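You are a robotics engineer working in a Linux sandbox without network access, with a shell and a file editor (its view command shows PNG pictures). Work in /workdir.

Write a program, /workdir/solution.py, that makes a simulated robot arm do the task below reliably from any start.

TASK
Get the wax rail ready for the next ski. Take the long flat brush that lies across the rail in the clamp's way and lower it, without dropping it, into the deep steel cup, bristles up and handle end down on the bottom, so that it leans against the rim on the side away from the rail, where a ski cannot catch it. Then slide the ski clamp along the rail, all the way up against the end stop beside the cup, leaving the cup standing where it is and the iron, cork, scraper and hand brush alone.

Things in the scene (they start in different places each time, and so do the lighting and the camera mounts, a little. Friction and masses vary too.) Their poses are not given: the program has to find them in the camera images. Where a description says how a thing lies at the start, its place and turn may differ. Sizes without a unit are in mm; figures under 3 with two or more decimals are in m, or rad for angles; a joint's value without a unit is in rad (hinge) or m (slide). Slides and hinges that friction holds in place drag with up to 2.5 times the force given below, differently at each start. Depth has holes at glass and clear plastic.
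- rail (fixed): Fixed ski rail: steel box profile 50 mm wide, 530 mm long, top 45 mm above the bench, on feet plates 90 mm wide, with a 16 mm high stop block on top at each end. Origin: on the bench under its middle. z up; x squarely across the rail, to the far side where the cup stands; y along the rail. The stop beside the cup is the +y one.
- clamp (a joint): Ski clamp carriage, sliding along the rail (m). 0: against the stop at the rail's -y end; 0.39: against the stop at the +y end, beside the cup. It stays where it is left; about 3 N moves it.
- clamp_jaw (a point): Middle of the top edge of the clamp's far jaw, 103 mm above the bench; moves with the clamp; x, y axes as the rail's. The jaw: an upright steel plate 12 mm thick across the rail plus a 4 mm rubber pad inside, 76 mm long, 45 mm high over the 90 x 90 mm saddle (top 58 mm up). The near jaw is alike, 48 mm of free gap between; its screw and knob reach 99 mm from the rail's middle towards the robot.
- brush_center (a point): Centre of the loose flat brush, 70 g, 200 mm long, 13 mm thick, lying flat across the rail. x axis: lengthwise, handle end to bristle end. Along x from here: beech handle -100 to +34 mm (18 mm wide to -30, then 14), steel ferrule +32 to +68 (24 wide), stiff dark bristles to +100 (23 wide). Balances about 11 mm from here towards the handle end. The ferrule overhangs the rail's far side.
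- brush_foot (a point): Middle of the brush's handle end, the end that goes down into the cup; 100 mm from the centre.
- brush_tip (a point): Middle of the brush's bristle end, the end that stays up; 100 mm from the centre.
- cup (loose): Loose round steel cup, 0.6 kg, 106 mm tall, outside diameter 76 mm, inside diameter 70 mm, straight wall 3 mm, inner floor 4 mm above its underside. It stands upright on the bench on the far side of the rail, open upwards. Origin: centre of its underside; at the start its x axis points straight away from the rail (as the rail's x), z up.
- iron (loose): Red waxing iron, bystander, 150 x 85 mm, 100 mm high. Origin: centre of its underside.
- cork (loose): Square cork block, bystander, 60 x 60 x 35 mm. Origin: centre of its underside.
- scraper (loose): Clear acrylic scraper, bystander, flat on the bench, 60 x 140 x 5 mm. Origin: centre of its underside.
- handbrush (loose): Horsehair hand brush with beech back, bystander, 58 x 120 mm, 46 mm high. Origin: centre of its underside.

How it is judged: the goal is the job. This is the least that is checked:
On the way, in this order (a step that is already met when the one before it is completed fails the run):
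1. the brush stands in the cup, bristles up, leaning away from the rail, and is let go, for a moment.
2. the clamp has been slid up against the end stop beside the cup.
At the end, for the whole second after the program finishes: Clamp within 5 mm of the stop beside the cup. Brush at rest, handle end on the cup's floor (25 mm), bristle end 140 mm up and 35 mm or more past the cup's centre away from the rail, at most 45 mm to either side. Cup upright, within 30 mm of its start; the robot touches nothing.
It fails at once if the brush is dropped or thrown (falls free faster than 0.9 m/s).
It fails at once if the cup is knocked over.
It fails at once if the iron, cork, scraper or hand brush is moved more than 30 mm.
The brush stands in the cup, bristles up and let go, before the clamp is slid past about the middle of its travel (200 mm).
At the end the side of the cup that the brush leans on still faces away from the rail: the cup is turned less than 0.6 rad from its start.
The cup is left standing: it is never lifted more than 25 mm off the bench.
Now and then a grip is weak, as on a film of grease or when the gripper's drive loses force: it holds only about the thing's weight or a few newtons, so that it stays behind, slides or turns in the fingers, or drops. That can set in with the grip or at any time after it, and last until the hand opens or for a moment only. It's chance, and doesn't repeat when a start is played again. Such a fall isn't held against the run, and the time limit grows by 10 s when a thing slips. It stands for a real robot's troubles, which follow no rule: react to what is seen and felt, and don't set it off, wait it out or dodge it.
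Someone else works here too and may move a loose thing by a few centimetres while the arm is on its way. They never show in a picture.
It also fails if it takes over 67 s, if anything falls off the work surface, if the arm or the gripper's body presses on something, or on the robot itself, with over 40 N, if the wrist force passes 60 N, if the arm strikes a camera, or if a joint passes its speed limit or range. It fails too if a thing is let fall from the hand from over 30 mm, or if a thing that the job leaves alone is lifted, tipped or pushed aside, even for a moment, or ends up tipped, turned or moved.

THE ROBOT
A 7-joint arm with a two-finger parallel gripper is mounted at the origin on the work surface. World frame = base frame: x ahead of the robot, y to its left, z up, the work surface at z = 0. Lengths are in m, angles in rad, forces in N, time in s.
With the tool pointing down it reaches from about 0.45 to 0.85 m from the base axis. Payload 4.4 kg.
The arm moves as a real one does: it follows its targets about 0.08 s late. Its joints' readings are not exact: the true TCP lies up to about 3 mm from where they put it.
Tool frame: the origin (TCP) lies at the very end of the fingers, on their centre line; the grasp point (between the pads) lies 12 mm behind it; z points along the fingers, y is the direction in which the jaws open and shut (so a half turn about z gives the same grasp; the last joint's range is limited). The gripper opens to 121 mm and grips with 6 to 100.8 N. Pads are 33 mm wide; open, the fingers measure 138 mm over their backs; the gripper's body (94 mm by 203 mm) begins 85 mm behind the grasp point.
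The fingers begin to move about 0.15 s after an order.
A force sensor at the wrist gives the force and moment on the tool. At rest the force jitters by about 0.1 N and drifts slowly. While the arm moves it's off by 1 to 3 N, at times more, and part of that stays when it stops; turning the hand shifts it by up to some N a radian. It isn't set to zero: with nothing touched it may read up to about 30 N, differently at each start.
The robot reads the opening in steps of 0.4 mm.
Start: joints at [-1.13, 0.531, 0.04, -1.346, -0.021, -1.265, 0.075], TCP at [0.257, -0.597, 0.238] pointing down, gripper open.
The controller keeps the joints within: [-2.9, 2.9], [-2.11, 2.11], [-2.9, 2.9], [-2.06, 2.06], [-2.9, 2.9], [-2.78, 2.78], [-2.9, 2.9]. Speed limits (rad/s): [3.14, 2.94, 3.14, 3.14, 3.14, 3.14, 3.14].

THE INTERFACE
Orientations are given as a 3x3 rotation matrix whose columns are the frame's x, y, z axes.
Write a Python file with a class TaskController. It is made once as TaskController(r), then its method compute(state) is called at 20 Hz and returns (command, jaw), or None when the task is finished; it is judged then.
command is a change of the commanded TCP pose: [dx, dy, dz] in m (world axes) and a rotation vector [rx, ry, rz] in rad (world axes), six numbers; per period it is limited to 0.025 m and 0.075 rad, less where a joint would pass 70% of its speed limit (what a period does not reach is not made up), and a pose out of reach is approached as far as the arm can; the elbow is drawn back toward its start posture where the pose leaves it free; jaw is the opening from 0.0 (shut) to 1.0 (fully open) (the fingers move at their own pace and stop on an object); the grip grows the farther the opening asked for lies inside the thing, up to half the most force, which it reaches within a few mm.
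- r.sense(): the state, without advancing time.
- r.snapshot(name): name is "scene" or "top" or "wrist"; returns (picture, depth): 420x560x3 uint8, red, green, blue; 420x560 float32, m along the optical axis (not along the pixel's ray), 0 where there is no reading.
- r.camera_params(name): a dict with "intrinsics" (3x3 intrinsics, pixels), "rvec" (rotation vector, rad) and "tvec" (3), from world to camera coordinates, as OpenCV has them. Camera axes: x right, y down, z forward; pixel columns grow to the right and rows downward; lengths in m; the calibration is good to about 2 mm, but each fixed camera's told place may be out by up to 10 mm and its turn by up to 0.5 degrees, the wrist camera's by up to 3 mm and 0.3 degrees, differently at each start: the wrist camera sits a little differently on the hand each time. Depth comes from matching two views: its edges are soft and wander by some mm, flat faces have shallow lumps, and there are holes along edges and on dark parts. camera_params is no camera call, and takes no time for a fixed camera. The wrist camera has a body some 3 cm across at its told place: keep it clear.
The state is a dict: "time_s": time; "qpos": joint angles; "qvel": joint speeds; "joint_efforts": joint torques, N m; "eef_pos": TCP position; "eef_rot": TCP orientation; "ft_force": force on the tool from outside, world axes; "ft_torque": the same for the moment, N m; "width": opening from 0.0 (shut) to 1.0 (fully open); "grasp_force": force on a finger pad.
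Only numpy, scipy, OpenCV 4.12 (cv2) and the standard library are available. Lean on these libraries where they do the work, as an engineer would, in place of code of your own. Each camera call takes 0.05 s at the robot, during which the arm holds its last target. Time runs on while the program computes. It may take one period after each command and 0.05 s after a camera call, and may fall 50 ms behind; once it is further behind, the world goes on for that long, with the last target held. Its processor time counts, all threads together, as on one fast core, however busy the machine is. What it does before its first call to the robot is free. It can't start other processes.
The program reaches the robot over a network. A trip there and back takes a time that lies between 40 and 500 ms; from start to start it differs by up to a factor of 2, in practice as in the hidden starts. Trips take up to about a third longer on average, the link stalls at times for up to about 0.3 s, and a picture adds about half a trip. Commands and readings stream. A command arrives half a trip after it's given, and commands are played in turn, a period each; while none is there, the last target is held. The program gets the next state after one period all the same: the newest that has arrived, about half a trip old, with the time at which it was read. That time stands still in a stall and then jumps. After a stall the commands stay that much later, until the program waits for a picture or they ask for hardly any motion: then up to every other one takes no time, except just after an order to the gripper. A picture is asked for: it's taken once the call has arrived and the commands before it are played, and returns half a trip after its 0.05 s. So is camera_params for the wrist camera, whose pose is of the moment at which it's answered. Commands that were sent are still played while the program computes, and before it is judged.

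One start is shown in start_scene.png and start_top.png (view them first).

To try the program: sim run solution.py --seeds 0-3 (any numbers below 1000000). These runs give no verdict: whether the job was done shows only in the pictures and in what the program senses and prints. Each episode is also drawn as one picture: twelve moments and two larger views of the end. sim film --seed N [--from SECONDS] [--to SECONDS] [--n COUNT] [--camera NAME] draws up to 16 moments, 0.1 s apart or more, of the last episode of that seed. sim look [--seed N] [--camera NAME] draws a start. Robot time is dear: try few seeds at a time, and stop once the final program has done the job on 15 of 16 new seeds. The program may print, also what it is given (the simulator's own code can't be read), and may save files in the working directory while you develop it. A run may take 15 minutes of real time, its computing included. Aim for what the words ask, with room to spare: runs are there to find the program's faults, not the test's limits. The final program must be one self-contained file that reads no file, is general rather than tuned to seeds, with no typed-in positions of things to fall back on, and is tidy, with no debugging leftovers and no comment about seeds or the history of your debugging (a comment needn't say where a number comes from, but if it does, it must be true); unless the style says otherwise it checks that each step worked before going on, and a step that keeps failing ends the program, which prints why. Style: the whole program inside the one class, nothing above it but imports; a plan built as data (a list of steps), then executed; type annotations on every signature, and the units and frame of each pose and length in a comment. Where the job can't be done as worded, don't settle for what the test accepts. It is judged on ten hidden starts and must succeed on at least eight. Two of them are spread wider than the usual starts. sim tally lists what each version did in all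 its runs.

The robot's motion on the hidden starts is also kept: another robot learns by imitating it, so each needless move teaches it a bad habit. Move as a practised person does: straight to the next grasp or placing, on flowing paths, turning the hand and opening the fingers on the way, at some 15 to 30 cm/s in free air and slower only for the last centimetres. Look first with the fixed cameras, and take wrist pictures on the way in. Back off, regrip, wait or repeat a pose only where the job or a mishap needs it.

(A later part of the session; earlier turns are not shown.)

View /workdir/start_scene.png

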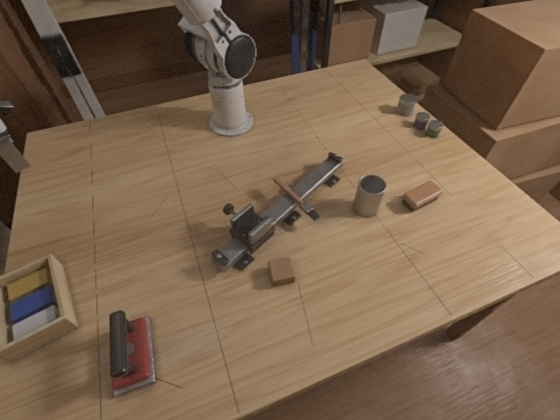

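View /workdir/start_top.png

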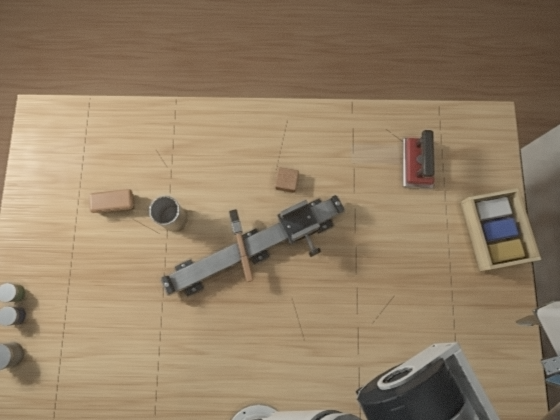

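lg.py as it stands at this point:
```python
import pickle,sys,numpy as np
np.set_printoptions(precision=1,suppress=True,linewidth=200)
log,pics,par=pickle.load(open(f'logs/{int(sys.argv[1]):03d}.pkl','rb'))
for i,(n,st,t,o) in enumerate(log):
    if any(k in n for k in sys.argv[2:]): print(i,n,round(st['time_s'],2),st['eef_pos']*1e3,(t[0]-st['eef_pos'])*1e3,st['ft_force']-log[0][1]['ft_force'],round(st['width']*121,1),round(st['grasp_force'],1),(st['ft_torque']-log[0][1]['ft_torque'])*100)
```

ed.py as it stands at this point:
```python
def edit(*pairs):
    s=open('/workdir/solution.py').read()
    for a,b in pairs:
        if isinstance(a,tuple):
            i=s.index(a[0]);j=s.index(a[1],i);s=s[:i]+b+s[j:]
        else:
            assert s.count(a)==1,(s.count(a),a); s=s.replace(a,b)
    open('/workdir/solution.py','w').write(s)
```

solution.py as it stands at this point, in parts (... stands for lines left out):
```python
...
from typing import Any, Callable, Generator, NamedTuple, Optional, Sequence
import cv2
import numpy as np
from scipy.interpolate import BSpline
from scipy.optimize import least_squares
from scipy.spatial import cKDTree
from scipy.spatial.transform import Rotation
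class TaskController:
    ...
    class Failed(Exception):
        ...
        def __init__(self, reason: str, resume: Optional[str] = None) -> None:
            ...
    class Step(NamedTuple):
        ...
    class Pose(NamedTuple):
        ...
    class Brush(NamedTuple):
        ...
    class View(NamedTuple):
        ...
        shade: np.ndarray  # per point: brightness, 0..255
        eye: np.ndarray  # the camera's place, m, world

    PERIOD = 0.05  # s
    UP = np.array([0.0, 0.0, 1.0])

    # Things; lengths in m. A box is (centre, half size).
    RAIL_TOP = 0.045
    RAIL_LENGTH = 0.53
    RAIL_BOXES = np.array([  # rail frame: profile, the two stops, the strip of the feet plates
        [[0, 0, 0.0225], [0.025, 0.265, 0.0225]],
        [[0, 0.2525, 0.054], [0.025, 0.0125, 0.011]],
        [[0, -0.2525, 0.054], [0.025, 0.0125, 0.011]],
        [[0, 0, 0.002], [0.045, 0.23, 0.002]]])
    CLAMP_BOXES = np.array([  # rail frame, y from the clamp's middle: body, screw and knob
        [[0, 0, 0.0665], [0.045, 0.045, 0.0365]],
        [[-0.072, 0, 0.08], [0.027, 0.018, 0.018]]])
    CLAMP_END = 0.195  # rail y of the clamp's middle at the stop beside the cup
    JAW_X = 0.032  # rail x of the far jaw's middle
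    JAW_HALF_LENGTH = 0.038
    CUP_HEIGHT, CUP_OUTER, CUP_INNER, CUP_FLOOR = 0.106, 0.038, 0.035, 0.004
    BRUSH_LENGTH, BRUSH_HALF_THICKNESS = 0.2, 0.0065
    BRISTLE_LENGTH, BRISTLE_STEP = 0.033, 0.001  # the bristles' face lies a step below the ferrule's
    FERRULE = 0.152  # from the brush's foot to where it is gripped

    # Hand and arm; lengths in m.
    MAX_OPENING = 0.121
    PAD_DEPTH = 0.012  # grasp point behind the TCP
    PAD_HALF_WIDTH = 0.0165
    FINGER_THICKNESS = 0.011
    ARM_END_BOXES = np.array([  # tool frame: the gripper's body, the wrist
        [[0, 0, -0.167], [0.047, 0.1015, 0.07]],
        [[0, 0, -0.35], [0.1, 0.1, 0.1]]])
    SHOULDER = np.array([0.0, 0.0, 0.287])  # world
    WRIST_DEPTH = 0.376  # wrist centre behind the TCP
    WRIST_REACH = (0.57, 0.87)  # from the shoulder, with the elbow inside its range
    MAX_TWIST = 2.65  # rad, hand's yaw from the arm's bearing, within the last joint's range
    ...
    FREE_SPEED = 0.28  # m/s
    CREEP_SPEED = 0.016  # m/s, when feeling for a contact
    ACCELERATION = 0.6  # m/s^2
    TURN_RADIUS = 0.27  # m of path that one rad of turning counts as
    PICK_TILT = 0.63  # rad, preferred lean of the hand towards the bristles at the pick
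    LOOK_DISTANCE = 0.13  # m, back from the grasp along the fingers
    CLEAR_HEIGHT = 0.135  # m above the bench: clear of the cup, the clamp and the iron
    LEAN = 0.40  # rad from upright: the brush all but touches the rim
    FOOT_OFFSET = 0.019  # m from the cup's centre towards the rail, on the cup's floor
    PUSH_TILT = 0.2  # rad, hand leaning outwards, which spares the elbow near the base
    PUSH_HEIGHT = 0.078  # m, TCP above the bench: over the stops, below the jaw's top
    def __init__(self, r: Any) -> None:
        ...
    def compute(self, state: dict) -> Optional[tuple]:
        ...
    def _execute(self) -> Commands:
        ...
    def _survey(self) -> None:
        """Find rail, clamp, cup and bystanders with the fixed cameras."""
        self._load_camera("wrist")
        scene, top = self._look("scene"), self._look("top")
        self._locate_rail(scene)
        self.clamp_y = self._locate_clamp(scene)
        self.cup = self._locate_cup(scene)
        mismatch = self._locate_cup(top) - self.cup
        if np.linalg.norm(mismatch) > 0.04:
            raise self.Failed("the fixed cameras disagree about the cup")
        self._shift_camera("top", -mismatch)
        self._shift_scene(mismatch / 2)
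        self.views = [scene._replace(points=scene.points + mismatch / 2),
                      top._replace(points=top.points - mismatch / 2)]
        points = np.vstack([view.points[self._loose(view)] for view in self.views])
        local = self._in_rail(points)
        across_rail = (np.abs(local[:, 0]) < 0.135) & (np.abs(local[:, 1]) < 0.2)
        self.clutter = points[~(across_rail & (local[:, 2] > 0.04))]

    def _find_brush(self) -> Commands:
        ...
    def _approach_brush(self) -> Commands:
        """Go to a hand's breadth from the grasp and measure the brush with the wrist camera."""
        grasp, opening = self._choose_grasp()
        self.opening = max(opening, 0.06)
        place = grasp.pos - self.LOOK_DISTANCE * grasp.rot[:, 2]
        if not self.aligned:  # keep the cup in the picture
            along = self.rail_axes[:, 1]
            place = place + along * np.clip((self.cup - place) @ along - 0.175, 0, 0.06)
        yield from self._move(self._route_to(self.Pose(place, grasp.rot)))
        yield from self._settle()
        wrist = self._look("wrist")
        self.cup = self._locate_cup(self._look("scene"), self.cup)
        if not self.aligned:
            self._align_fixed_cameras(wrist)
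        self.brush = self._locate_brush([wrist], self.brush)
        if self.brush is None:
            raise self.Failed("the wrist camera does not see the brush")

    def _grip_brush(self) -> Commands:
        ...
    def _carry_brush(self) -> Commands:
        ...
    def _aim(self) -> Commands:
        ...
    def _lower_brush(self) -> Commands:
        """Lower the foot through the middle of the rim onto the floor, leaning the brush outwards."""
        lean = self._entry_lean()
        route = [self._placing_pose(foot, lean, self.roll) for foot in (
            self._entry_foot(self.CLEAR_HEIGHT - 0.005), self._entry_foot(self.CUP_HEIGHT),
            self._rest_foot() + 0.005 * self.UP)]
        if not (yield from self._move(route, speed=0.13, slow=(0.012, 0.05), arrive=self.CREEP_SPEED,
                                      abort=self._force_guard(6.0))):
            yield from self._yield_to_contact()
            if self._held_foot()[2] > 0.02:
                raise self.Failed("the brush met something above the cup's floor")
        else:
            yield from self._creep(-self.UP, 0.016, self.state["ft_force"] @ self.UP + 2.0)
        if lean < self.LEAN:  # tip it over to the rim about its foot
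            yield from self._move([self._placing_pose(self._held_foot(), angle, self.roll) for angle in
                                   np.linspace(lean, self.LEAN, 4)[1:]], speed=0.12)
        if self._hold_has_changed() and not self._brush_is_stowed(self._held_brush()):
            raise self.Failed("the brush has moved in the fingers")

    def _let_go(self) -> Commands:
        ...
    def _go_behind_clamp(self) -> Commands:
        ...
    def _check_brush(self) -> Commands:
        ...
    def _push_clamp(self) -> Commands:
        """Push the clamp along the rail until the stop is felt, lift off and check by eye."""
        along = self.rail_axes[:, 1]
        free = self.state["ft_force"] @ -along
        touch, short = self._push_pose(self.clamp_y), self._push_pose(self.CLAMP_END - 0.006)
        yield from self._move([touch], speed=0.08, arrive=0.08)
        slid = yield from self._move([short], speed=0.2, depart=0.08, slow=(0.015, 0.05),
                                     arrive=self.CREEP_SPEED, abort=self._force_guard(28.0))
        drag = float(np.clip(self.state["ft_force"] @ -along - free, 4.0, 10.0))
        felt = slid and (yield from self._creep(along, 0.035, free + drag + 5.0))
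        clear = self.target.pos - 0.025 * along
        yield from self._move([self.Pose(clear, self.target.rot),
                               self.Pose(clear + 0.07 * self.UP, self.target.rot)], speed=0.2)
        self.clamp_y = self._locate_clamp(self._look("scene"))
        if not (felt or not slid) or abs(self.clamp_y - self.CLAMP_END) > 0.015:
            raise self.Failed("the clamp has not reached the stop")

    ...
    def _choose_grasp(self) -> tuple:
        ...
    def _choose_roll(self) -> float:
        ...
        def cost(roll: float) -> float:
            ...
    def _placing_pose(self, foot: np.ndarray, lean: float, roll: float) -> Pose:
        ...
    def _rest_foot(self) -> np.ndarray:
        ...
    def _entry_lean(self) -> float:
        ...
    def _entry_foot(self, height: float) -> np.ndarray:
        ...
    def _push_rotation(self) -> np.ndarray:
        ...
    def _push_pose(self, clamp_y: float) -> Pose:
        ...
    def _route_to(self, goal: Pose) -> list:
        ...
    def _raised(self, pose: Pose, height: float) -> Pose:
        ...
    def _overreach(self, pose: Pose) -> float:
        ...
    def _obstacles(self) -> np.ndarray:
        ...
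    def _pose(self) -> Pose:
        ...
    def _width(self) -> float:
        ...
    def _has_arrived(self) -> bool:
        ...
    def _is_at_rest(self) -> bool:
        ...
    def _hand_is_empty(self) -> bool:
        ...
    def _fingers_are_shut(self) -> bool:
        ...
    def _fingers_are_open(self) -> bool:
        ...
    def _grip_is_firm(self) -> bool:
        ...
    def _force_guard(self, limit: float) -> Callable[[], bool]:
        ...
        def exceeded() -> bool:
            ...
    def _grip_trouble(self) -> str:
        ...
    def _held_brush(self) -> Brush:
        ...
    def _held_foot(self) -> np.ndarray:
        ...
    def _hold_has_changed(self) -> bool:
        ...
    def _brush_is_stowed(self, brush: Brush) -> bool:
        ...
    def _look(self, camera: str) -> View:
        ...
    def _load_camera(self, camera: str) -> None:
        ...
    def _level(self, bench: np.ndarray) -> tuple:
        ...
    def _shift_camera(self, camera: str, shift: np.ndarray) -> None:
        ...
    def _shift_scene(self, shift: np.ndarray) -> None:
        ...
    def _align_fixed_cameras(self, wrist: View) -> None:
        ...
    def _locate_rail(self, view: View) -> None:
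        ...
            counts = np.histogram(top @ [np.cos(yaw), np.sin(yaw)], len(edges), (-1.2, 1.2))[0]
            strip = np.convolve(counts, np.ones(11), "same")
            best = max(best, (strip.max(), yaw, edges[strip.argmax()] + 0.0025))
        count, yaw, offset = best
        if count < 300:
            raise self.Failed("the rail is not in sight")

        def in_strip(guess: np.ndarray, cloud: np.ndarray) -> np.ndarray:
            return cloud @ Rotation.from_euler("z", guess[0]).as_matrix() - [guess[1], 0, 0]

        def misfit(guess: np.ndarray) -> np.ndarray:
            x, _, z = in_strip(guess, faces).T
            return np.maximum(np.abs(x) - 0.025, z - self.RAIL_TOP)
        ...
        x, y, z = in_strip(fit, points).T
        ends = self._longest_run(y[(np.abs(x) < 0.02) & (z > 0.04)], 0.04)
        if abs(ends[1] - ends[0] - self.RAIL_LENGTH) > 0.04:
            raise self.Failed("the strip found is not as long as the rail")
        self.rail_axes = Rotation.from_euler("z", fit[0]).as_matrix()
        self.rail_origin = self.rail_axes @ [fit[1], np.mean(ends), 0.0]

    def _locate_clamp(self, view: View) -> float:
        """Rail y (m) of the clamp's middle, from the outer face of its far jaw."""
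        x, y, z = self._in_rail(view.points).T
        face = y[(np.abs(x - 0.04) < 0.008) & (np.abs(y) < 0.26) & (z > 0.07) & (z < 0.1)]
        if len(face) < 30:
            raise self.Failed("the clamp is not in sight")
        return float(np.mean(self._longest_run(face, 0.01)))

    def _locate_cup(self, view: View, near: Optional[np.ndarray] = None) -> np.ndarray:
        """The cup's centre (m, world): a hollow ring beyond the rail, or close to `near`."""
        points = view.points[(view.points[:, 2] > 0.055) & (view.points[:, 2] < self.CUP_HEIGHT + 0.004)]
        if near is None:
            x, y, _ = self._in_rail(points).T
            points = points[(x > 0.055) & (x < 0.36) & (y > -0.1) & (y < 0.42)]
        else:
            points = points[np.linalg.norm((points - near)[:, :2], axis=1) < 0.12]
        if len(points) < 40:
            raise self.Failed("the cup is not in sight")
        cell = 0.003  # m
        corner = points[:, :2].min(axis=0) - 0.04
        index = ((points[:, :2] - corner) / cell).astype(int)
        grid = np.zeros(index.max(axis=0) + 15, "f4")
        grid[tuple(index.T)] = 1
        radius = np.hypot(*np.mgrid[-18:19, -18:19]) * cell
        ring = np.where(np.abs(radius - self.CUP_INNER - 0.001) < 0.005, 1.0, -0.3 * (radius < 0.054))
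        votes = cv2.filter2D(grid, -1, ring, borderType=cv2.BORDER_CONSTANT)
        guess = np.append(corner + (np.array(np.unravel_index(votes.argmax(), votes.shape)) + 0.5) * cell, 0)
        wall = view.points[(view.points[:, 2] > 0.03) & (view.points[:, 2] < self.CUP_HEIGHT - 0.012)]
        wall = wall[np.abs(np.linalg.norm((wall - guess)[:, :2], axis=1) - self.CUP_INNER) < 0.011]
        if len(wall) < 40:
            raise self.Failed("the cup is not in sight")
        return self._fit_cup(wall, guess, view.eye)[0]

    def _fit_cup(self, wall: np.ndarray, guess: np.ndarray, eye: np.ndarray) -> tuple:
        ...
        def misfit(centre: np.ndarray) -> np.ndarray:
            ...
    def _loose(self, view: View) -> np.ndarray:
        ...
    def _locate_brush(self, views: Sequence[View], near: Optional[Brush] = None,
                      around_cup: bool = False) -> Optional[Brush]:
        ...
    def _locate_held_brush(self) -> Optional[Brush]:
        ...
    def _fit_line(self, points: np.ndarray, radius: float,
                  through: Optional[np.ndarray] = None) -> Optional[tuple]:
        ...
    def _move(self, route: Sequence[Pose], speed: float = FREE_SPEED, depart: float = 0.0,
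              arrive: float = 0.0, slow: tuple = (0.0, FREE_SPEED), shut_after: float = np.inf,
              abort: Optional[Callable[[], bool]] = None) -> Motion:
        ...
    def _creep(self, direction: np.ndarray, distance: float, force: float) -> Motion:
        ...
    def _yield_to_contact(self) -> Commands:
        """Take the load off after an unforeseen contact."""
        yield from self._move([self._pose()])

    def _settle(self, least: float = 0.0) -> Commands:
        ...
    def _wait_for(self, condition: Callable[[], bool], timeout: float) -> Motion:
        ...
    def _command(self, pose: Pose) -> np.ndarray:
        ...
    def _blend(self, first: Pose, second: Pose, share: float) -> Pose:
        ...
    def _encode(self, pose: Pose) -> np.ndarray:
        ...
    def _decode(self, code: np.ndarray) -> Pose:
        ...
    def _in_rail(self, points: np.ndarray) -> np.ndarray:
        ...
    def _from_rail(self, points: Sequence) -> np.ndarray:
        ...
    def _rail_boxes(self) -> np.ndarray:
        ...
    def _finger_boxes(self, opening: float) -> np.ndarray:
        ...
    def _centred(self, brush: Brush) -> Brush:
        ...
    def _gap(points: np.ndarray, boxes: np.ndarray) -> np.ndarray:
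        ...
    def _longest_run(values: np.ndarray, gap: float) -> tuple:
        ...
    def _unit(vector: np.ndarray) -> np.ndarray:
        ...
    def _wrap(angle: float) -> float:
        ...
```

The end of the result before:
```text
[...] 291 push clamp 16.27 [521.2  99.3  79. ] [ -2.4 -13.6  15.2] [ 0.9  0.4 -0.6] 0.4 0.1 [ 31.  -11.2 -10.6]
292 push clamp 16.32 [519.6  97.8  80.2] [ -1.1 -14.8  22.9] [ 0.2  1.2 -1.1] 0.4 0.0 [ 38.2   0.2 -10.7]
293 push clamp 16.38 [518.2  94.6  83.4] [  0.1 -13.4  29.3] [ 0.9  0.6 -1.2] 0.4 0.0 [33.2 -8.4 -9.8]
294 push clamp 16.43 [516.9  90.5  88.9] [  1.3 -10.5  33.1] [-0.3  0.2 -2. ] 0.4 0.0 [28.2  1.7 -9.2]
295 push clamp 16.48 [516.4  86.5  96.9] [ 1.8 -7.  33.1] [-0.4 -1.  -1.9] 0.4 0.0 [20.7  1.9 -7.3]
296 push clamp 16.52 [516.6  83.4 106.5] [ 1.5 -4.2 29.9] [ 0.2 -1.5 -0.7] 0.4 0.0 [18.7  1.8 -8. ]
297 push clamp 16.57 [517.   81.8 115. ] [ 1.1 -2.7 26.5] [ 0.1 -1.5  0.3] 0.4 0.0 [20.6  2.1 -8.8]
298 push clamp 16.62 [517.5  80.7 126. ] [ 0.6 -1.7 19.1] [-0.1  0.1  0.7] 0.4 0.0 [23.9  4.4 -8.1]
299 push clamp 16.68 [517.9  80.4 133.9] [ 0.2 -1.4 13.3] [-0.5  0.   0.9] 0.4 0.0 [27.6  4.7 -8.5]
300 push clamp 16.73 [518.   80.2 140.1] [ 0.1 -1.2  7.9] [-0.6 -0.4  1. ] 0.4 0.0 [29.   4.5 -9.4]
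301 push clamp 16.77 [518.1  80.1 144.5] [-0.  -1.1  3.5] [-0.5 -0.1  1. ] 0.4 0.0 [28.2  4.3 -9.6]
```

```bash
cd /workdir; export OMP_NUM_THREADS=1 OPENBLAS_NUM_THREADS=1; cat > rp.py <<'E'
import pickle,numpy as np,cv2,sys
from solution import TaskController as T
np.set_printoptions(precision=4,suppress=True,linewidth=200)
class R:
    def __init__(s,k): s.log,s.pics,s.par=pickle.load(open(f'logs/{k:03d}.pkl','rb'));s.i=0
    def camera_params(s,n):return s.par[n]
    def snapshot(s,n):
        while s.pics[s.i][0]!=n:s.i+=1
        s.cur=s.pics[s.i];s.i+=1;return s.cur[1],s.cur[2]
    def sense(s):return s.cur[3]
def load(k):
    c=T(R(k));c.state=c.robot.log[0][1];c.target=c._pose();c._load_camera('wrist');return c
E
cat > t1.py <<'E'
from rp import *
rows=[]
for k in range(3):
    c=load(k);vs=[c._look('scene'),c._look('top')];c._locate_rail(vs[0]);print(c.rail_origin,c.rail_axes[1,0])
    c.hold=1;w=c._look('wrist');c.hold=None
    print('wrist rail top z',np.median(w.points[(abs(c._in_rail(w.points)[:,0])<.012)&(w.points[:,2]<.053)&(w.points[:,2]>.035),2]))
    row=[]
    for v in vs+[w]:
        im=np.zeros((300,640,3),'uint8');L=c._in_rail(v.points[v.smooth]);L=L[(L[:,2]<.11)];hc=cv2.applyColorMap(np.clip(L[:,2]/.1*255,0,255).astype('uint8'),cv2.COLORMAP_TURBO)[:,0]
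        for i in np.argsort(-L[:,2]): cv2.circle(im,(int(320-L[i,1]*1000),int(150-L[i,0]*2000)),1,hc[i].tolist(),-1)
        im[[100,200]]=255;im[:,[55,585]]=255;row.append(im)
    rows.append(np.hstack(row))
cv2.imwrite('pics/a.png',np.vstack(rows))
E
python3 t1.py; for k in 0 1; do python3 lg.py $k push | awk 'NR%4==0'; done
```

View /workdir/pics/a.png

```text
[ 0.4629 -0.0835  0.    ] 0.14776607299913802
wrist rail top z 0.048166513442993164
[0.4661 0.0547 0.    ] -0.24879975022610729
wrist rail top z 0.047488272190093994
[ 0.4762 -0.0456  0.    ] -0.08649797004171042
wrist rail top z 0.048287637531757355
229 push clamp 12.68 [ 530.2 -333.3   78. ] [-1.3 10.1 -0. ] [ 0.2 -0.4 -0. ] 0.4 0.0 [  2.1 -37.9  -6.3]
233 push clamp 12.88 [ 527.5 -321.5   78. ] [-1.  14.6 -0. ] [ 0.  -0.1 -0.5] 0.4 0.0 [  7.9 -31.4  -6. ]
237 push clamp 13.07 [ 526.  -305.7   78.4] [-4.5 32.2 -0.4] [-0.3 -6.4 -2.9] 0.4 3.3 [-135.1  -45.8   24.3]
241 push clamp 13.28 [ 522.5 -278.2   78.5] [-7.  44.6 -0.5] [ 1.9 -9.3 -1.5] 0.4 4.0 [-168.   -97.6   29.1]
245 push clamp 13.48 [ 517.1 -236.    78.5] [-7.6 42.4 -0.5] [ 3.6 -7.5 -3.9] 0.4 3.7 [-155.  -120.    25.6]
249 push clamp 13.68 [ 512.  -195.9   78.5] [-8.4 42.3 -0.5] [ 5.  -7.4 -4.7] 0.4 3.7 [-149.9 -168.4   23.5]
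253 push clamp 13.88 [ 506.5 -156.7   78.8] [-8.9 43.  -0.8] [ 5.9 -8.1 -3. ] 0.4 3.8 [-149.2 -192.    23.6]
257 push clamp 14.08 [ 501.  -116.8   79. ] [-9.4 43.1 -1. ] [ 5.9 -6.8 -1.6] 0.4 3.9 [-144.2 -204.6   20.9]
261 push clamp 14.28 [495.6 -78.4  79.1] [-9.9 44.7 -1.1] [ 7.6 -6.4 -1.1] 0.4 3.9 [-143.5 -209.8   21.5]
265 push clamp 14.48 [489.6 -36.7  79.2] [-9.9 43.1 -1.2] [ 8.1 -6.7 -0.7] 0.4 3.9 [-142.3 -213.9   19.3]
269 push clamp 14.68 [483.9   1.6  79.2] [-9.2 38.  -1.2] [ 7.9 -7.7 -0.1] 0.4 3.9 [-143.4 -211.7   17.3]
273 push clamp 14.88 [478.3  36.8  79.1] [-5.5 15.7 -1.1] [ 6.5 -5.   1. ] 0.4 3.4 [-109.6 -186.2   11.4]
277 push clamp 14.93 [477.3  42.9  79.1] [-5.9 18.6 -1.1] [ 6.1 -5.   1.3] 0.4 3.4 [-107.5 -180.9   13.4]
281 push clamp 15.28 [475.8  52.2  79.1] [-4.8 12.5 -1.1] [ 6.4 -6.7  2. ] 0.4 3.5 [-129.  -176.7   17. ]
285 push clamp 15.47 [474.8  60.   79. ] [-4.3  7.9 -1. ] [ 6.9 -5.   1.6] 0.4 3.3 [-112.6 -185.    11.5]
289 push clamp 15.68 [474.4  63.1  79.1] [-4.4  8.  -1.1] [ 7.8 -5.7  1.2] 0.4 3.4 [-118.8 -199.8   13.4]
293 push clamp 15.88 [473.9  66.2  79.1] [-4.3  8.  -1.1] [ 6.9 -6.   1.7] 0.4 3.4 [-118.7 -181.    14.8]
297 push clamp 16.07 [473.9  66.5  79.1] [-2.8 -2.8  2.9] [  9.7 -18.1  -2.2] 0.4 9.5 [-393.7 -261.    63.4]
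301 push clamp 16.28 [473.9  66.5  79.2] [ -0.9 -14.9  33.5] [ 10.6 -20.2  -4.8] 0.4 10.6 [-444.5 -293.2   72.6]
305 push clamp 16.48 [469.8  62.9  83.5] [  3.5 -13.4  58. ] [-1.  -0.3 -2.3] 0.4 0.0 [  5.8 -33.4  -5.4]
309 push clamp 16.68 [472.2  52.8 116.4] [ 1.1 -3.3 31.6] [-0.1 -0.8  0.6] 0.4 0.0 [  1.6 -33.9  -3.6]
238 push clamp 13.18 [ 428.  -179.1   78.2] [ 2.5  9.9 -0.2] [ 0.2 -0.1  0.1] 0.4 0.0 [-27.7 -21.1 -18.9]
242 push clamp 13.38 [ 430.8 -167.8   78.1] [ 3.8 14.5 -0.1] [0.4 0.8 0. ] 0.4 0.0 [-18.9 -25.5 -23.1]
246 push clamp 13.58 [ 435.3 -150.9   78.2] [ 7.5 29.6 -0.2] [-1.7 -8.3 -2.8] 0.4 3.5 [-194.1   -8.1    6.2]
250 push clamp 13.78 [ 444.3 -116.8   78.2] [ 8.3 33.9 -0.2] [-1.2 -7.  -1.3] 0.4 3.4 [-171.4    2.     3.7]
254 push clamp 13.98 [454.7 -77.8  78.1] [ 7.9 33.4 -0.1] [ 0.8 -6.7 -0.4] 0.4 3.4 [-180.4  -39.6    5.1]
258 push clamp 14.18 [464.9 -39.1  78.3] [ 7.6 33.4 -0.3] [ 3.1 -7.6 -3.5] 0.4 3.3 [-193.9  -72.2    2.1]
262 push clamp 14.38 [474.6  -2.4  78.3] [ 7.7 35.1 -0.3] [ 2.2 -7.5 -3.8] 0.4 3.3 [-199.5  -89.1    2. ]
266 push clamp 14.58 [485.2  37.5  78.3] [ 7.1 33.7 -0.3] [ 2.8 -6.9 -4.6] 0.4 3.3 [-203.  -104.1    0.9]
270 push clamp 14.78 [494.8  74.3  78.4] [ 7.3 35.5 -0.4] [ 4.2 -7.6 -3.3] 0.4 3.4 [-200.4 -101.6   -0.3]
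274 push clamp 14.98 [505.3 114.2  78.4] [ 6.7 34.2 -0.4] [ 3.9 -8.2 -1.8] 0.4 3.4 [-203.1 -109.7    1.1]
278 push clamp 15.18 [515.3 152.1  78.5] [ 3.8 23.7 -0.5] [ 4.5 -7.1 -1.4] 0.4 3.2 [-188.5 -118.9   -4. ]
282 push clamp 15.38 [521.1 176.7  78.3] [ 0.7  9.7 -0.3] [ 4.4 -6.   1.3] 0.4 2.9 [-157.8  -99.5   -7.1]
286 push clamp 15.53 [522.8 183.3  78.4] [ 0.8 10.1 -0.4] [ 3.5 -6.7 -1.2] 0.4 3.0 [-179.9 -100.7   -4.8]
290 push clamp 15.78 [524.7 190.4  78.4] [-0.3  6.1 -0.4] [ 3.7 -6.5 -1.3] 0.4 2.9 [-175.4 -102.1   -6.3]
294 push clamp 15.98 [525.5 193.3  78.4] [-0.2  6.3 -0.4] [ 3.6 -6.7 -1. ] 0.4 2.9 [-174.4 -101.5   -4.8]
298 push clamp 16.18 [526.3 196.4  78.4] [-0.3  6.3 -0.4] [ 3.4 -6.4 -1.1] 0.4 2.9 [-174.3 -102.3   -2.8]
302 push clamp 16.38 [526.4 197.   78.4] [-0.7  4.5 -0.2] [  2.4 -15.6   1.4] 0.4 7.5 [-368.9  -64.    29.4]
306 push clamp 16.58 [526.4 196.9  78.5] [ -4.5 -10.3  15.7] [  3.9 -10.6   0.7] 0.4 5.0 [-263.7  -98.8   10.4]
310 push clamp 16.78 [520.6 190.5  90.2] [ -0.3 -10.   39.8] [ 1.   1.1 -1.7] 0.4 0.0 [-16.8 -33.  -23.1]
314 push clamp 16.98 [519.6 182.2 127.8] [ 0.6 -2.2 19.4] [-0.1 -0.   1.7] 0.4 0.0 [-20.8 -21.  -21.8]
```

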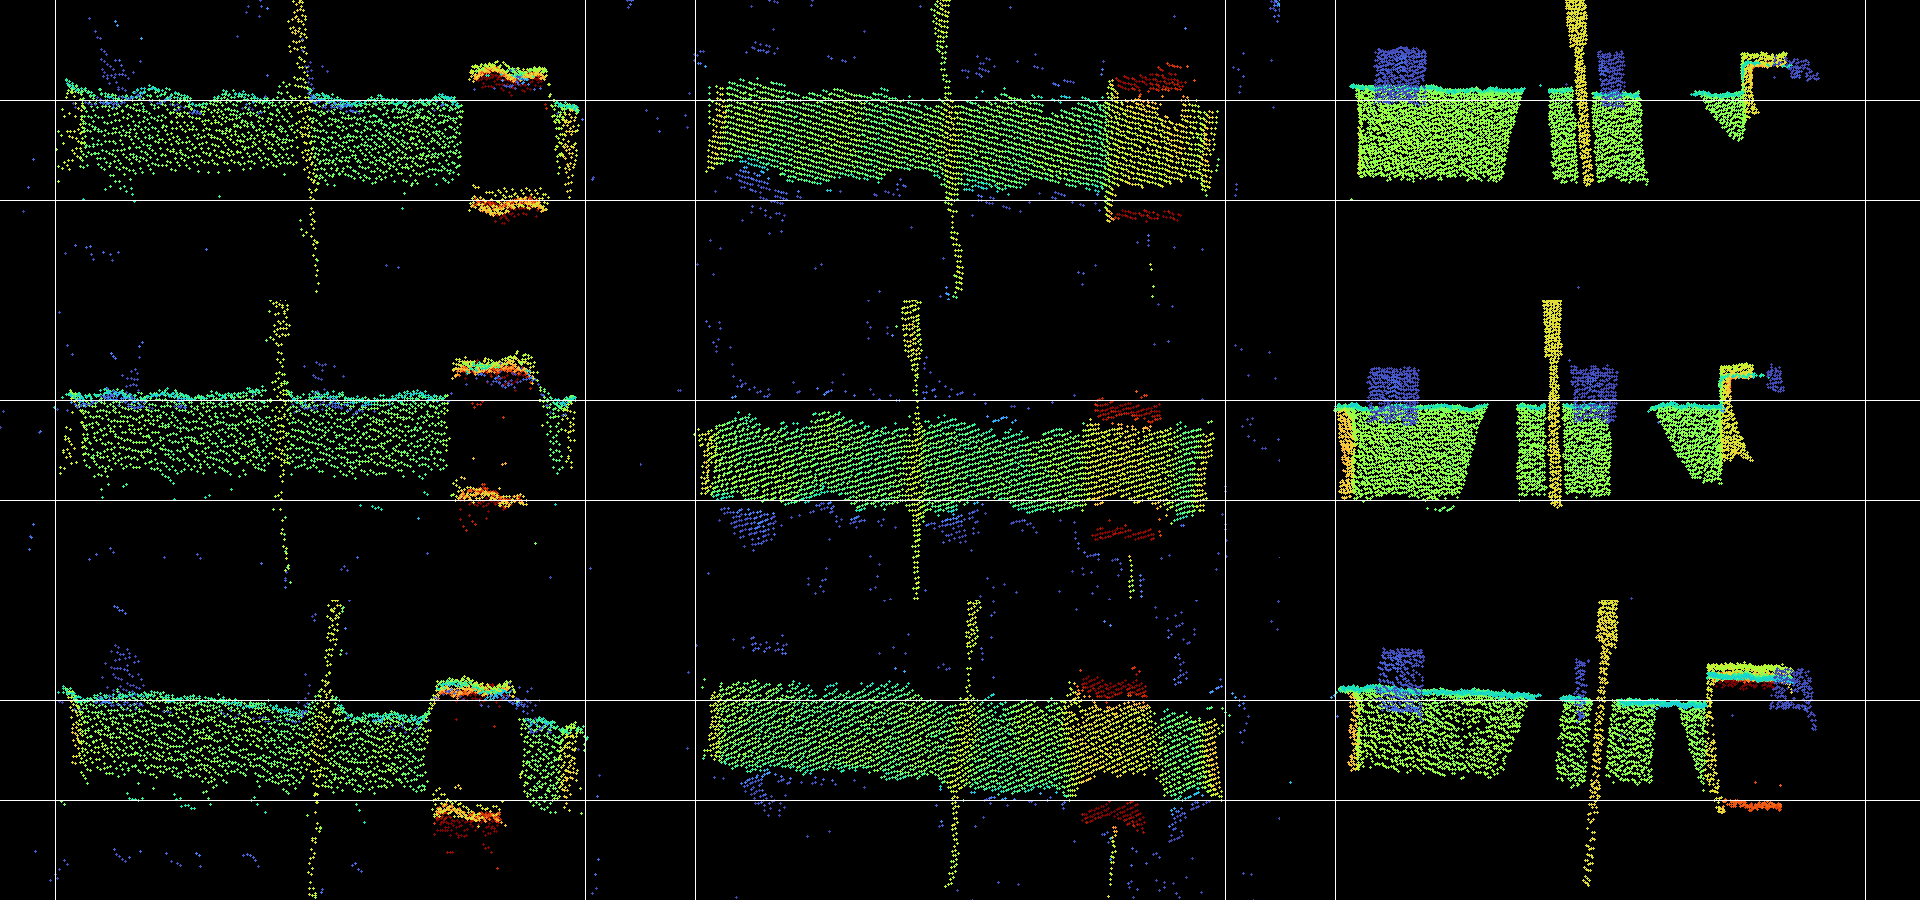

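```bash
cd /workdir; export OMP_NUM_THREADS=1 OPENBLAS_NUM_THREADS=1; python3 - <<'E'
from ed import edit
edit(
(('        def in_strip(guess','    def _locate_clamp'),'''        self.rail_axes = Rotation.from_euler("z", yaw).as_matrix()
        self.rail_origin = offset * self.rail_axes[:, 0]
        x, y, z = self._in_rail(points).T
        ends = self._longest_run(y[(np.abs(x) < 0.02) & (z > 0.04)], 0.04)
        if abs(ends[1] - ends[0] - self.RAIL_LENGTH) > 0.04:
            raise self.Failed("the strip found is not as long as the rail")
        self.rail_origin = self._from_rail([0.0, np.mean(ends), 0.0])
        self.clamp_y = self._locate_clamp(view)
        self._refine_rail(view)

    def _refine_rail(self, view: View) -> None:
        """Turn and shift the rail frame so that the rail's far side lies where `view` has it."""
        x, y, z = self._in_rail(view.points[view.smooth]).T
        side = ((np.abs(x - self.RAIL_HALF_WIDTH) < 0.018) & (z > 0.016) & (z < 0.036)
                & (np.abs(y) < 0.25) & (np.abs(y - self.clamp_y) > 0.06))
        if side.sum() < 100 or y[side].std() < 0.06:
            return
        dx, dy, x0, y0 = cv2.fitLine(np.column_stack([x[side], y[side]]).astype("f4"),
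                                     cv2.DIST_WELSCH, 0.004, 1e-4, 1e-4).ravel()
        self.rail_origin = self._from_rail([x0 - y0 * dx / dy - self.RAIL_HALF_WIDTH, 0.0, 0.0])
        self.rail_axes = self.rail_axes @ Rotation.from_euler("z", -np.arctan(dx / dy)).as_matrix()

'''),
("    RAIL_TOP = 0.045\n","    RAIL_TOP, RAIL_HALF_WIDTH = 0.045, 0.025\n"),
("        self._locate_rail(scene)\n        self.clamp_y = self._locate_clamp(scene)\n","        self._locate_rail(scene)\n"),
(('    def _locate_clamp','    def _locate_cup'),'''    def _locate_clamp(self, view: View) -> float:
        """Rail y (m) of the clamp's middle, from the sides of its jaws."""
        x, y, z = self._in_rail(view.points[view.smooth]).T
        jaws = y[(np.abs(x) < 0.055) & (np.abs(y) < 0.26) & (z > 0.072) & (z < 0.1)]
        first, last = self._longest_run(jaws, 0.01)
        if last - first < 0.05:
            raise self.Failed("the clamp is not in sight")
        return float(np.mean(np.percentile(jaws[(jaws >= first) & (jaws <= last)], [4, 96])))

'''),
("            self._align_fixed_cameras(wrist)\n","            self._align_fixed_cameras(wrist)\n            self._refine_rail(wrist)\n"),
('''the strip of the feet plates''','''the three feet plates'''),
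('''        [[0, 0, 0.002], [0.045, 0.23, 0.002]]])''','''        [[0, 0.2, 0.004], [0.048, 0.028, 0.004]],
        [[0, 0, 0.004], [0.048, 0.028, 0.004]],
        [[0, -0.2, 0.004], [0.048, 0.028, 0.004]]])'''),
("FINGER_THICKNESS = 0.011","FINGER_THICKNESS = 0.012"),
('''self.state["ft_force"] @ self.UP + 2.0)
''','''self.state["ft_force"] @ self.UP + 2.0)
            yield from self._yield_to_contact()
'''),
(("        clear = self.target.pos - 0.025","        self.clamp_y = self._locate_clamp(self._look"),'''        yield from self._move([self.Pose(self.target.pos - back * along + up * self.UP, self.target.rot)
                               for back, up in ((0.016, 0.0), (0.026, 0.015), (0.03, 0.065))], speed=0.2)
'''),
('"""Take the load off after an unforeseen contact."""','"""Take the load off after a contact."""'),
)
E
cat > t1.py <<'E'
from rp import *
for k in range(3):
    c=load(k);c._survey();y=np.arcsin(c.rail_axes[1,0]);print(c.rail_origin,y,c.clamp_y);list(c._find_brush())
    w=c._look('wrist');c._align_fixed_cameras(w);o=c.rail_origin;c._refine_rail(w);print('   ',(c.rail_origin-o)*1e3,np.arcsin(c.rail_axes[1,0])-y)
    L=c._in_rail(w.points[w.smooth]);f=L[(L[:,2]<.014)&(abs(L[:,0]-.04)<.02)];print('  feet',np.percentile(f[:,2],[10,50,90]),f[:,0].max(),np.percentile(f[f[:,1]>.1,1],[2,98]),np.percentile(f[abs(f[:,1])<.1,1],[2,98]))
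    c.robot.i=len(c.robot.pics)-1;print('  end',c._locate_clamp(c._look('scene')))
E
python3 t1.py; python3 off.py | head -9 | cut -c1-70;  cat solution.py devtail.py > dev.py; sim run dev.py --seeds 4-9 | grep -v drawn
```

```text
[ 0.4687 -0.0842  0.    ] 0.1372034244239282 -0.18868834969240972
    [1.6478 0.2275 0.    ] -2.5705494408639895e-05
  feet [0.0071 0.0077 0.0091] 0.04560769805109 [0.1741 0.2214] [-0.0198 -0.0006]
  end 0.19073975713937036
[0.4643 0.0514 0.    ] -0.4250000000000027 -0.16631998937435893
    [0. 0. 0.] 0.0
rail [ 0.4708 -0.0727  0.    ] -0.216 cl -0.1361 cup [0.1753 0.1782 0.
rail [ 0.4678 -0.0838  0.    ] 0.126 cl -0.1899 cup [0.1531 0.1462 0. 
rail [0.475  0.0503 0.    ] -0.4 cl -0.1666 cup [0.113  0.1955 0.    ]
rail [ 0.476  -0.0462  0.    ] -0.124 cl -0.1506 cup [0.1668 0.1596 0.
rail [ 0.4952 -0.0722  0.    ] 0.142 cl -0.1507 cup [0.1644 0.1877 0. 
rail [0.5519 0.0394 0.    ] 0.2 cl -0.1779 cup [0.1583 0.1404 0.    ] 
rail [ 0.4853 -0.0304  0.    ] 0.033 cl -0.1928 cup [0.1774 0.1633 0. 
rail [0.5102 0.1055 0.    ] 0.425 cl -0.1362 cup [0.1647 0.1205 0.    
rail [ 0.4718 -0.0739  0.    ] -0.213 cl -0.1335 cup [0.1759 0.1799 0.
seed 4: ran (18.73 s, 0.07 s of it while the program computed)
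  peaks (forces smoothed over 0.04 s; joint_speed as a share of its limit): {'wrist_N': 16.9, 'joint_speed': 0.47}
  printed:
      [0.3] survey F0.0 rail [ 0.494 -0.069] yaw 0.14 clamp -0.154 cup [165.5 185.1   0. ]
      [0.3] find brush F0.0 c [ 8.8 37.2 48.8] ax [0.974 0.225 0.   ] cup [165.5 185.1   0. ] al False o [ 0.494 -0.069]
      [3.5] approach brush F6.3 c [13.2 35.3 51.4] ax [0.974 0.229 0.   ] cup [164.3 181.4   0. ] al True o [ 0.498 -0.064]
      [5.4] grip brush F3.9 w 0.0236 gf 50 Brush(foot=array([-0.139,  0.   ,  0.05 ]), axis=array([ 0.913,  0.   , -0.408]))
      [7.3] carry brush F3.1 
         held [0.9 0.  1.5] 0.0
      [7.9] aim F1.3 roll 0.8 cup [164.2 180.4   0. ] q [-0.5  0.5  0.4 -1.7  0.9 -0.9 -1.4]
         held [1.  0.  0.6] 0.006
      [9.9] lower brush F13.3 foot [145.3 180.3   7.1] meas [145.5 180.6   7. ] f [-0.555 -0.439  5.887]
      [10.2] let go F6.7 
      [13.0] go behind clamp F2.4 
         stowed True [-22.   2.  -3.] [ 65.  -5. 177.] cup [165.1 181.9   0. ]
      [13.3] check brush F0.0 
      [17.4] push clamp F17.4 clamp 0.1914 maxy 0.1455
    17.4 s, done: brush in the cup, clamp at the stop.
seed 5: ran (19.13 s, 0.05 s of it while the program computed)
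  peaks (forces smoothed over 0.04 s; joint_speed as a share of its limit): {'wrist_N': 16.67, 'joint_speed': 0.39}
  printed:
      [0.5] survey F0.0 rail [ 0.486 -0.031] yaw 0.03 clamp -0.189 cup [176.2 164.5   0. ]
      [0.5] find brush F0.0 c [ 7.8 11.  48. ] ax [ 0.972 -0.233  0.   ] cup [176.2 164.5   0. ] al False o [ 0.486 -0.031]
      [3.9] approach brush F2.8 c [12.9 10.5 50.9] ax [ 0.96  -0.279  0.   ] cup [175.6 164.2   0. ] al True o [ 0.484 -0.027]
      [5.5] grip brush F1.8 w 0.0236 gf 50 Brush(foot=array([-0.123, -0.   ,  0.077]), axis=array([ 0.808,  0.   , -0.589]))
      [7.3] carry brush F2.5 
         held [6.9 0.  6.4] -0.047
      [7.6] aim F0.0 roll -0.2 cup [176.4 165.1   0. ] q [ 0.5  0.4 -0.1 -1.7 -0.5 -0.7  0.8]
         held [7.  0.  6.5] -0.048
      [9.5] lower brush F12.5 foot [157.5 165.    8.9] meas [158.2 164.8   9. ] f [ 0.092 -0.187  4.242]
      [9.9] let go F8.4 
      [12.9] go behind clamp F2.4 
         stowed True [-49.  -7.  16.] [ 76.  -9. 172.] cup [176.1 166.2   0. ]
      [13.3] check brush F0.0 
      [17.8] push clamp F17.2 clamp 0.1894 maxy 0.1467
    17.8 s, done: brush in the cup, clamp at the stop.
seed 6: ran (30.76 s, 0.12 s of it while the program computed)
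  peaks (forces smoothed over 0.04 s; joint_speed as a share of its limit): {'wrist_N': 26.49, 'joint_speed': 0.49}
  printed:
      [0.3] survey F0.0 rail [0.509 0.102] yaw 0.45 clamp -0.136 cup [169.4 116.8   0. ]
      [0.3] find brush F0.0 c [ 4.5 40.1 48.7] ax [ 0.986 -0.167  0.   ] cup [169.4 116.8   0. ] al False o [0.509 0.102]
      [4.5] approach brush F5.7 c [10.8 37.1 50.8] ax [ 0.994 -0.109  0.   ] cup [172.3 118.6   0. ] al True o [0.507 0.104]
      [6.1] grip brush F1.7 w 0.0236 gf 50 Brush(foot=array([-0.146, -0.   ,  0.03 ]), axis=array([ 0.961,  0.   , -0.276]))
      [8.1] carry brush F3.3 
         held [-0.4  0.  -4.3] 0.005
      [8.4] aim F0.0 roll 0.8 cup [171.6 118.3   0. ] q [-0.4  0.6  0.6 -1.7  0.9 -0.9 -1.5]
         held [ 0.2  0.  -5.3] 0.01
      [10.4] lower brush F9.6 foot [152.4 118.6   6.6] meas [152.6 119.    6.6] f [-0.214  0.167  3.344]
      [10.8] let go F7.3 
      [13.5] go behind clamp F2.3 
         stowed True [-29.   8.   2.] [ 67.  -7. 177.] cup [173.2 119.9   0. ]
      [14.0] check brush F0.7 
      [18.4] push clamp F27.0 clamp -0.1362 maxy 0.1425
    18.4 s, push clamp: the clamp is not in sight
      [20.9] go behind clamp F4.5 
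         stowed True [-22.  12.  -6.] [ 65.  -5. 173.] cup [172.9 118.3   0. ]
      [21.5] check brush F0.6 
      [25.3] push clamp F15.4 clamp 0.1776 maxy 0.1425
    25.3 s, push clamp: the clamp has not reached the stop
      [26.9] go behind clamp F2.1 
         stowed True [-15. -13.  -4.] [ 66.  -3. 178.] cup [171.3 118.4   0. ]
      [27.3] check brush F0.3 
      [29.4] push clamp F15.6 clamp 0.1765 maxy 0.1425
    29.4 s, push clamp: the clamp has not reached the stop
    Giving up: 'push clamp' failed 3 times.
seed 7: ran (19.58 s, 0.1 s of it while the program computed)
  peaks (forces smoothed over 0.04 s; joint_speed as a share of its limit): {'wrist_N': 14.48, 'joint_speed': 0.54}
  printed:
      [0.3] survey F0.0 rail [0.552 0.042] yaw 0.20 clamp -0.181 cup [157.3 137.7   0. ]
      [0.3] find brush F0.0 c [ 11.5 -21.6  48.8] ax [0.98  0.197 0.   ] cup [157.3 137.7   0. ] al False o [0.552 0.042]
      [4.2] approach brush F5.7 c [ 18.  -21.   50.9] ax [0.985 0.173 0.   ] cup [162.2 134.5   0. ] al True o [0.552 0.044]
      [5.8] grip brush F1.6 w 0.0236 gf 50 Brush(foot=array([-0.139,  0.   ,  0.05 ]), axis=array([ 0.913,  0.   , -0.408]))
      [7.7] carry brush F2.9 
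         held [ 0.3  0.  -3.8] 0.008
      [8.1] aim F0.0 roll 0.6 cup [162.  135.9   0. ] q [-0.3  0.5  0.5 -1.6  0.7 -0.6 -1.1]
         held [-0.2  0.  -3.8] 0.01
      [10.2] lower brush F12.5 foot [143.2 135.6   5.7] meas [143.4 135.7   5.6] f [-0.135  0.156  5.189]
      [10.6] let go F7.4 
      [13.3] go behind clamp F4.3 
         stowed True [-28.   3.   3.] [ 67.  -6. 179.] cup [162.6 135.3   0. ]
      [14.1] check brush F2.0 
      [18.2] push clamp F14.7 clamp 0.1819 maxy 0.1415
    18.2 s, done: brush in the cup, clamp at the stop.
seed 8: ran (18.57 s)
  peaks (forces smoothed over 0.04 s; joint_speed as a share of its limit): {'wrist_N': 14.06, 'joint_speed': 0.44}
  printed:
      [0.3] survey F0.0 rail [0.449 0.123] yaw 0.03 clamp -0.144 cup [162.4 131.1   0. ]
      [0.3] find brush F0.0 c [ 8.2  8.2 48.9] ax [ 0.972 -0.237  0.   ] cup [162.4 131.1   0. ] al False o [0.449 0.123]
      [4.3] approach brush F4.6 c [13.2  5.2 50.9] ax [ 0.973 -0.233  0.   ] cup [161.8 129.    0. ] al True o [0.446 0.129]
      [5.9] grip brush F2.0 w 0.0236 gf 50 Brush(foot=array([-0.123,  0.   ,  0.077]), axis=array([ 0.808, -0.   , -0.589]))
      [7.7] carry brush F3.4 
         held [-1.2  0.  -1.9] -0.001
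      [8.0] aim F0.0 roll -0.2 cup [161.6 128.7   0. ] q [ 0.7  0.5 -0.2 -1.6 -0.5 -0.8  1.1]
         held [-1.2  0.  -2.4] 0.002
      [10.0] lower brush F11.1 foot [142.8 128.8   6.3] meas [143.1 128.7   6. ] f [ 0.096 -0.029  4.27 ]
      [10.4] let go F5.6 
      [13.1] go behind clamp F3.8 
         stowed True [-37.  -1.   7.] [ 72.  -4. 175.] cup [162.2 130.1   0. ]
      [13.6] check brush F0.9 
      [17.2] push clamp F14.3 clamp 0.1858 maxy 0.1391
    17.2 s, done: brush in the cup, clamp at the stop.
seed 9: ran (17.86 s)
  peaks (forces smoothed over 0.04 s; joint_speed as a share of its limit): {'wrist_N': 18.27, 'joint_speed': 0.34}
  printed:
      [0.3] survey F0.0 rail [ 0.47  -0.114] yaw -0.57 clamp -0.161 cup [171.5 164.2   0. ]
      [0.3] find brush F0.0 c [ 3.5 -4.5 48.3] ax [0.999 0.054 0.   ] cup [171.5 164.2   0. ] al False o [ 0.47  -0.114]
      [2.8] approach brush F2.3 c [ 8.8 -5.8 50.5] ax [0.998 0.061 0.   ] cup [169.5 162.8   0. ] al True o [ 0.473 -0.114]
      [4.4] grip brush F1.9 w 0.0236 gf 50 Brush(foot=array([-0.123, -0.   ,  0.077]), axis=array([ 0.808,  0.   , -0.589]))
      [6.3] carry brush F3.3 
         held [-1.2  0.  -1.4] -0.006
      [6.5] aim F0.0 roll 0.0 cup [169.4 163.4   0. ] q [ 0.2  0.5 -0.2 -1.6 -0.4 -0.7  0.8]
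         held [-2.6  0.  -3.2] 0.008
      [8.5] lower brush F12.6 foot [151.1 163.5   7.4] meas [151.7 163.5   7.3] f [-0.68  -0.629  5.685]
      [8.9] let go F4.8 
      [11.7] go behind clamp F2.3 
         stowed True [-41.  -1.  14.] [ 73.   5. 178.] cup [169.7 162.6   0. ]
      [11.9] check brush F0.0 
      [16.5] push clamp F18.9 clamp 0.1978 maxy 0.1482
    16.5 s, done: brush in the cup, clamp at the stop.
6 run
Traceback (most recent call last):
  File "/workdir/t1.py", line 5, in <module>
    L=c._in_rail(w.points[w.smooth]);f=L[(L[:,2]<.014)&(abs(L[:,0]-.04)<.02)];print('  feet',np.percentile(f[:,2],[10,50,90]),f[:,0].max(),np.percentile(f[f[:,1]>.1,1],[2,98]),np.percentile(f[abs(f[:,1])<.1,1],[2,98]))
                                                                                                                                           ~~~~~~~~~~~~~^^^^^^^^^^^^^^^^^^^^^^^
IndexError: index -1 is out of bounds for axis 0 with size 0
```

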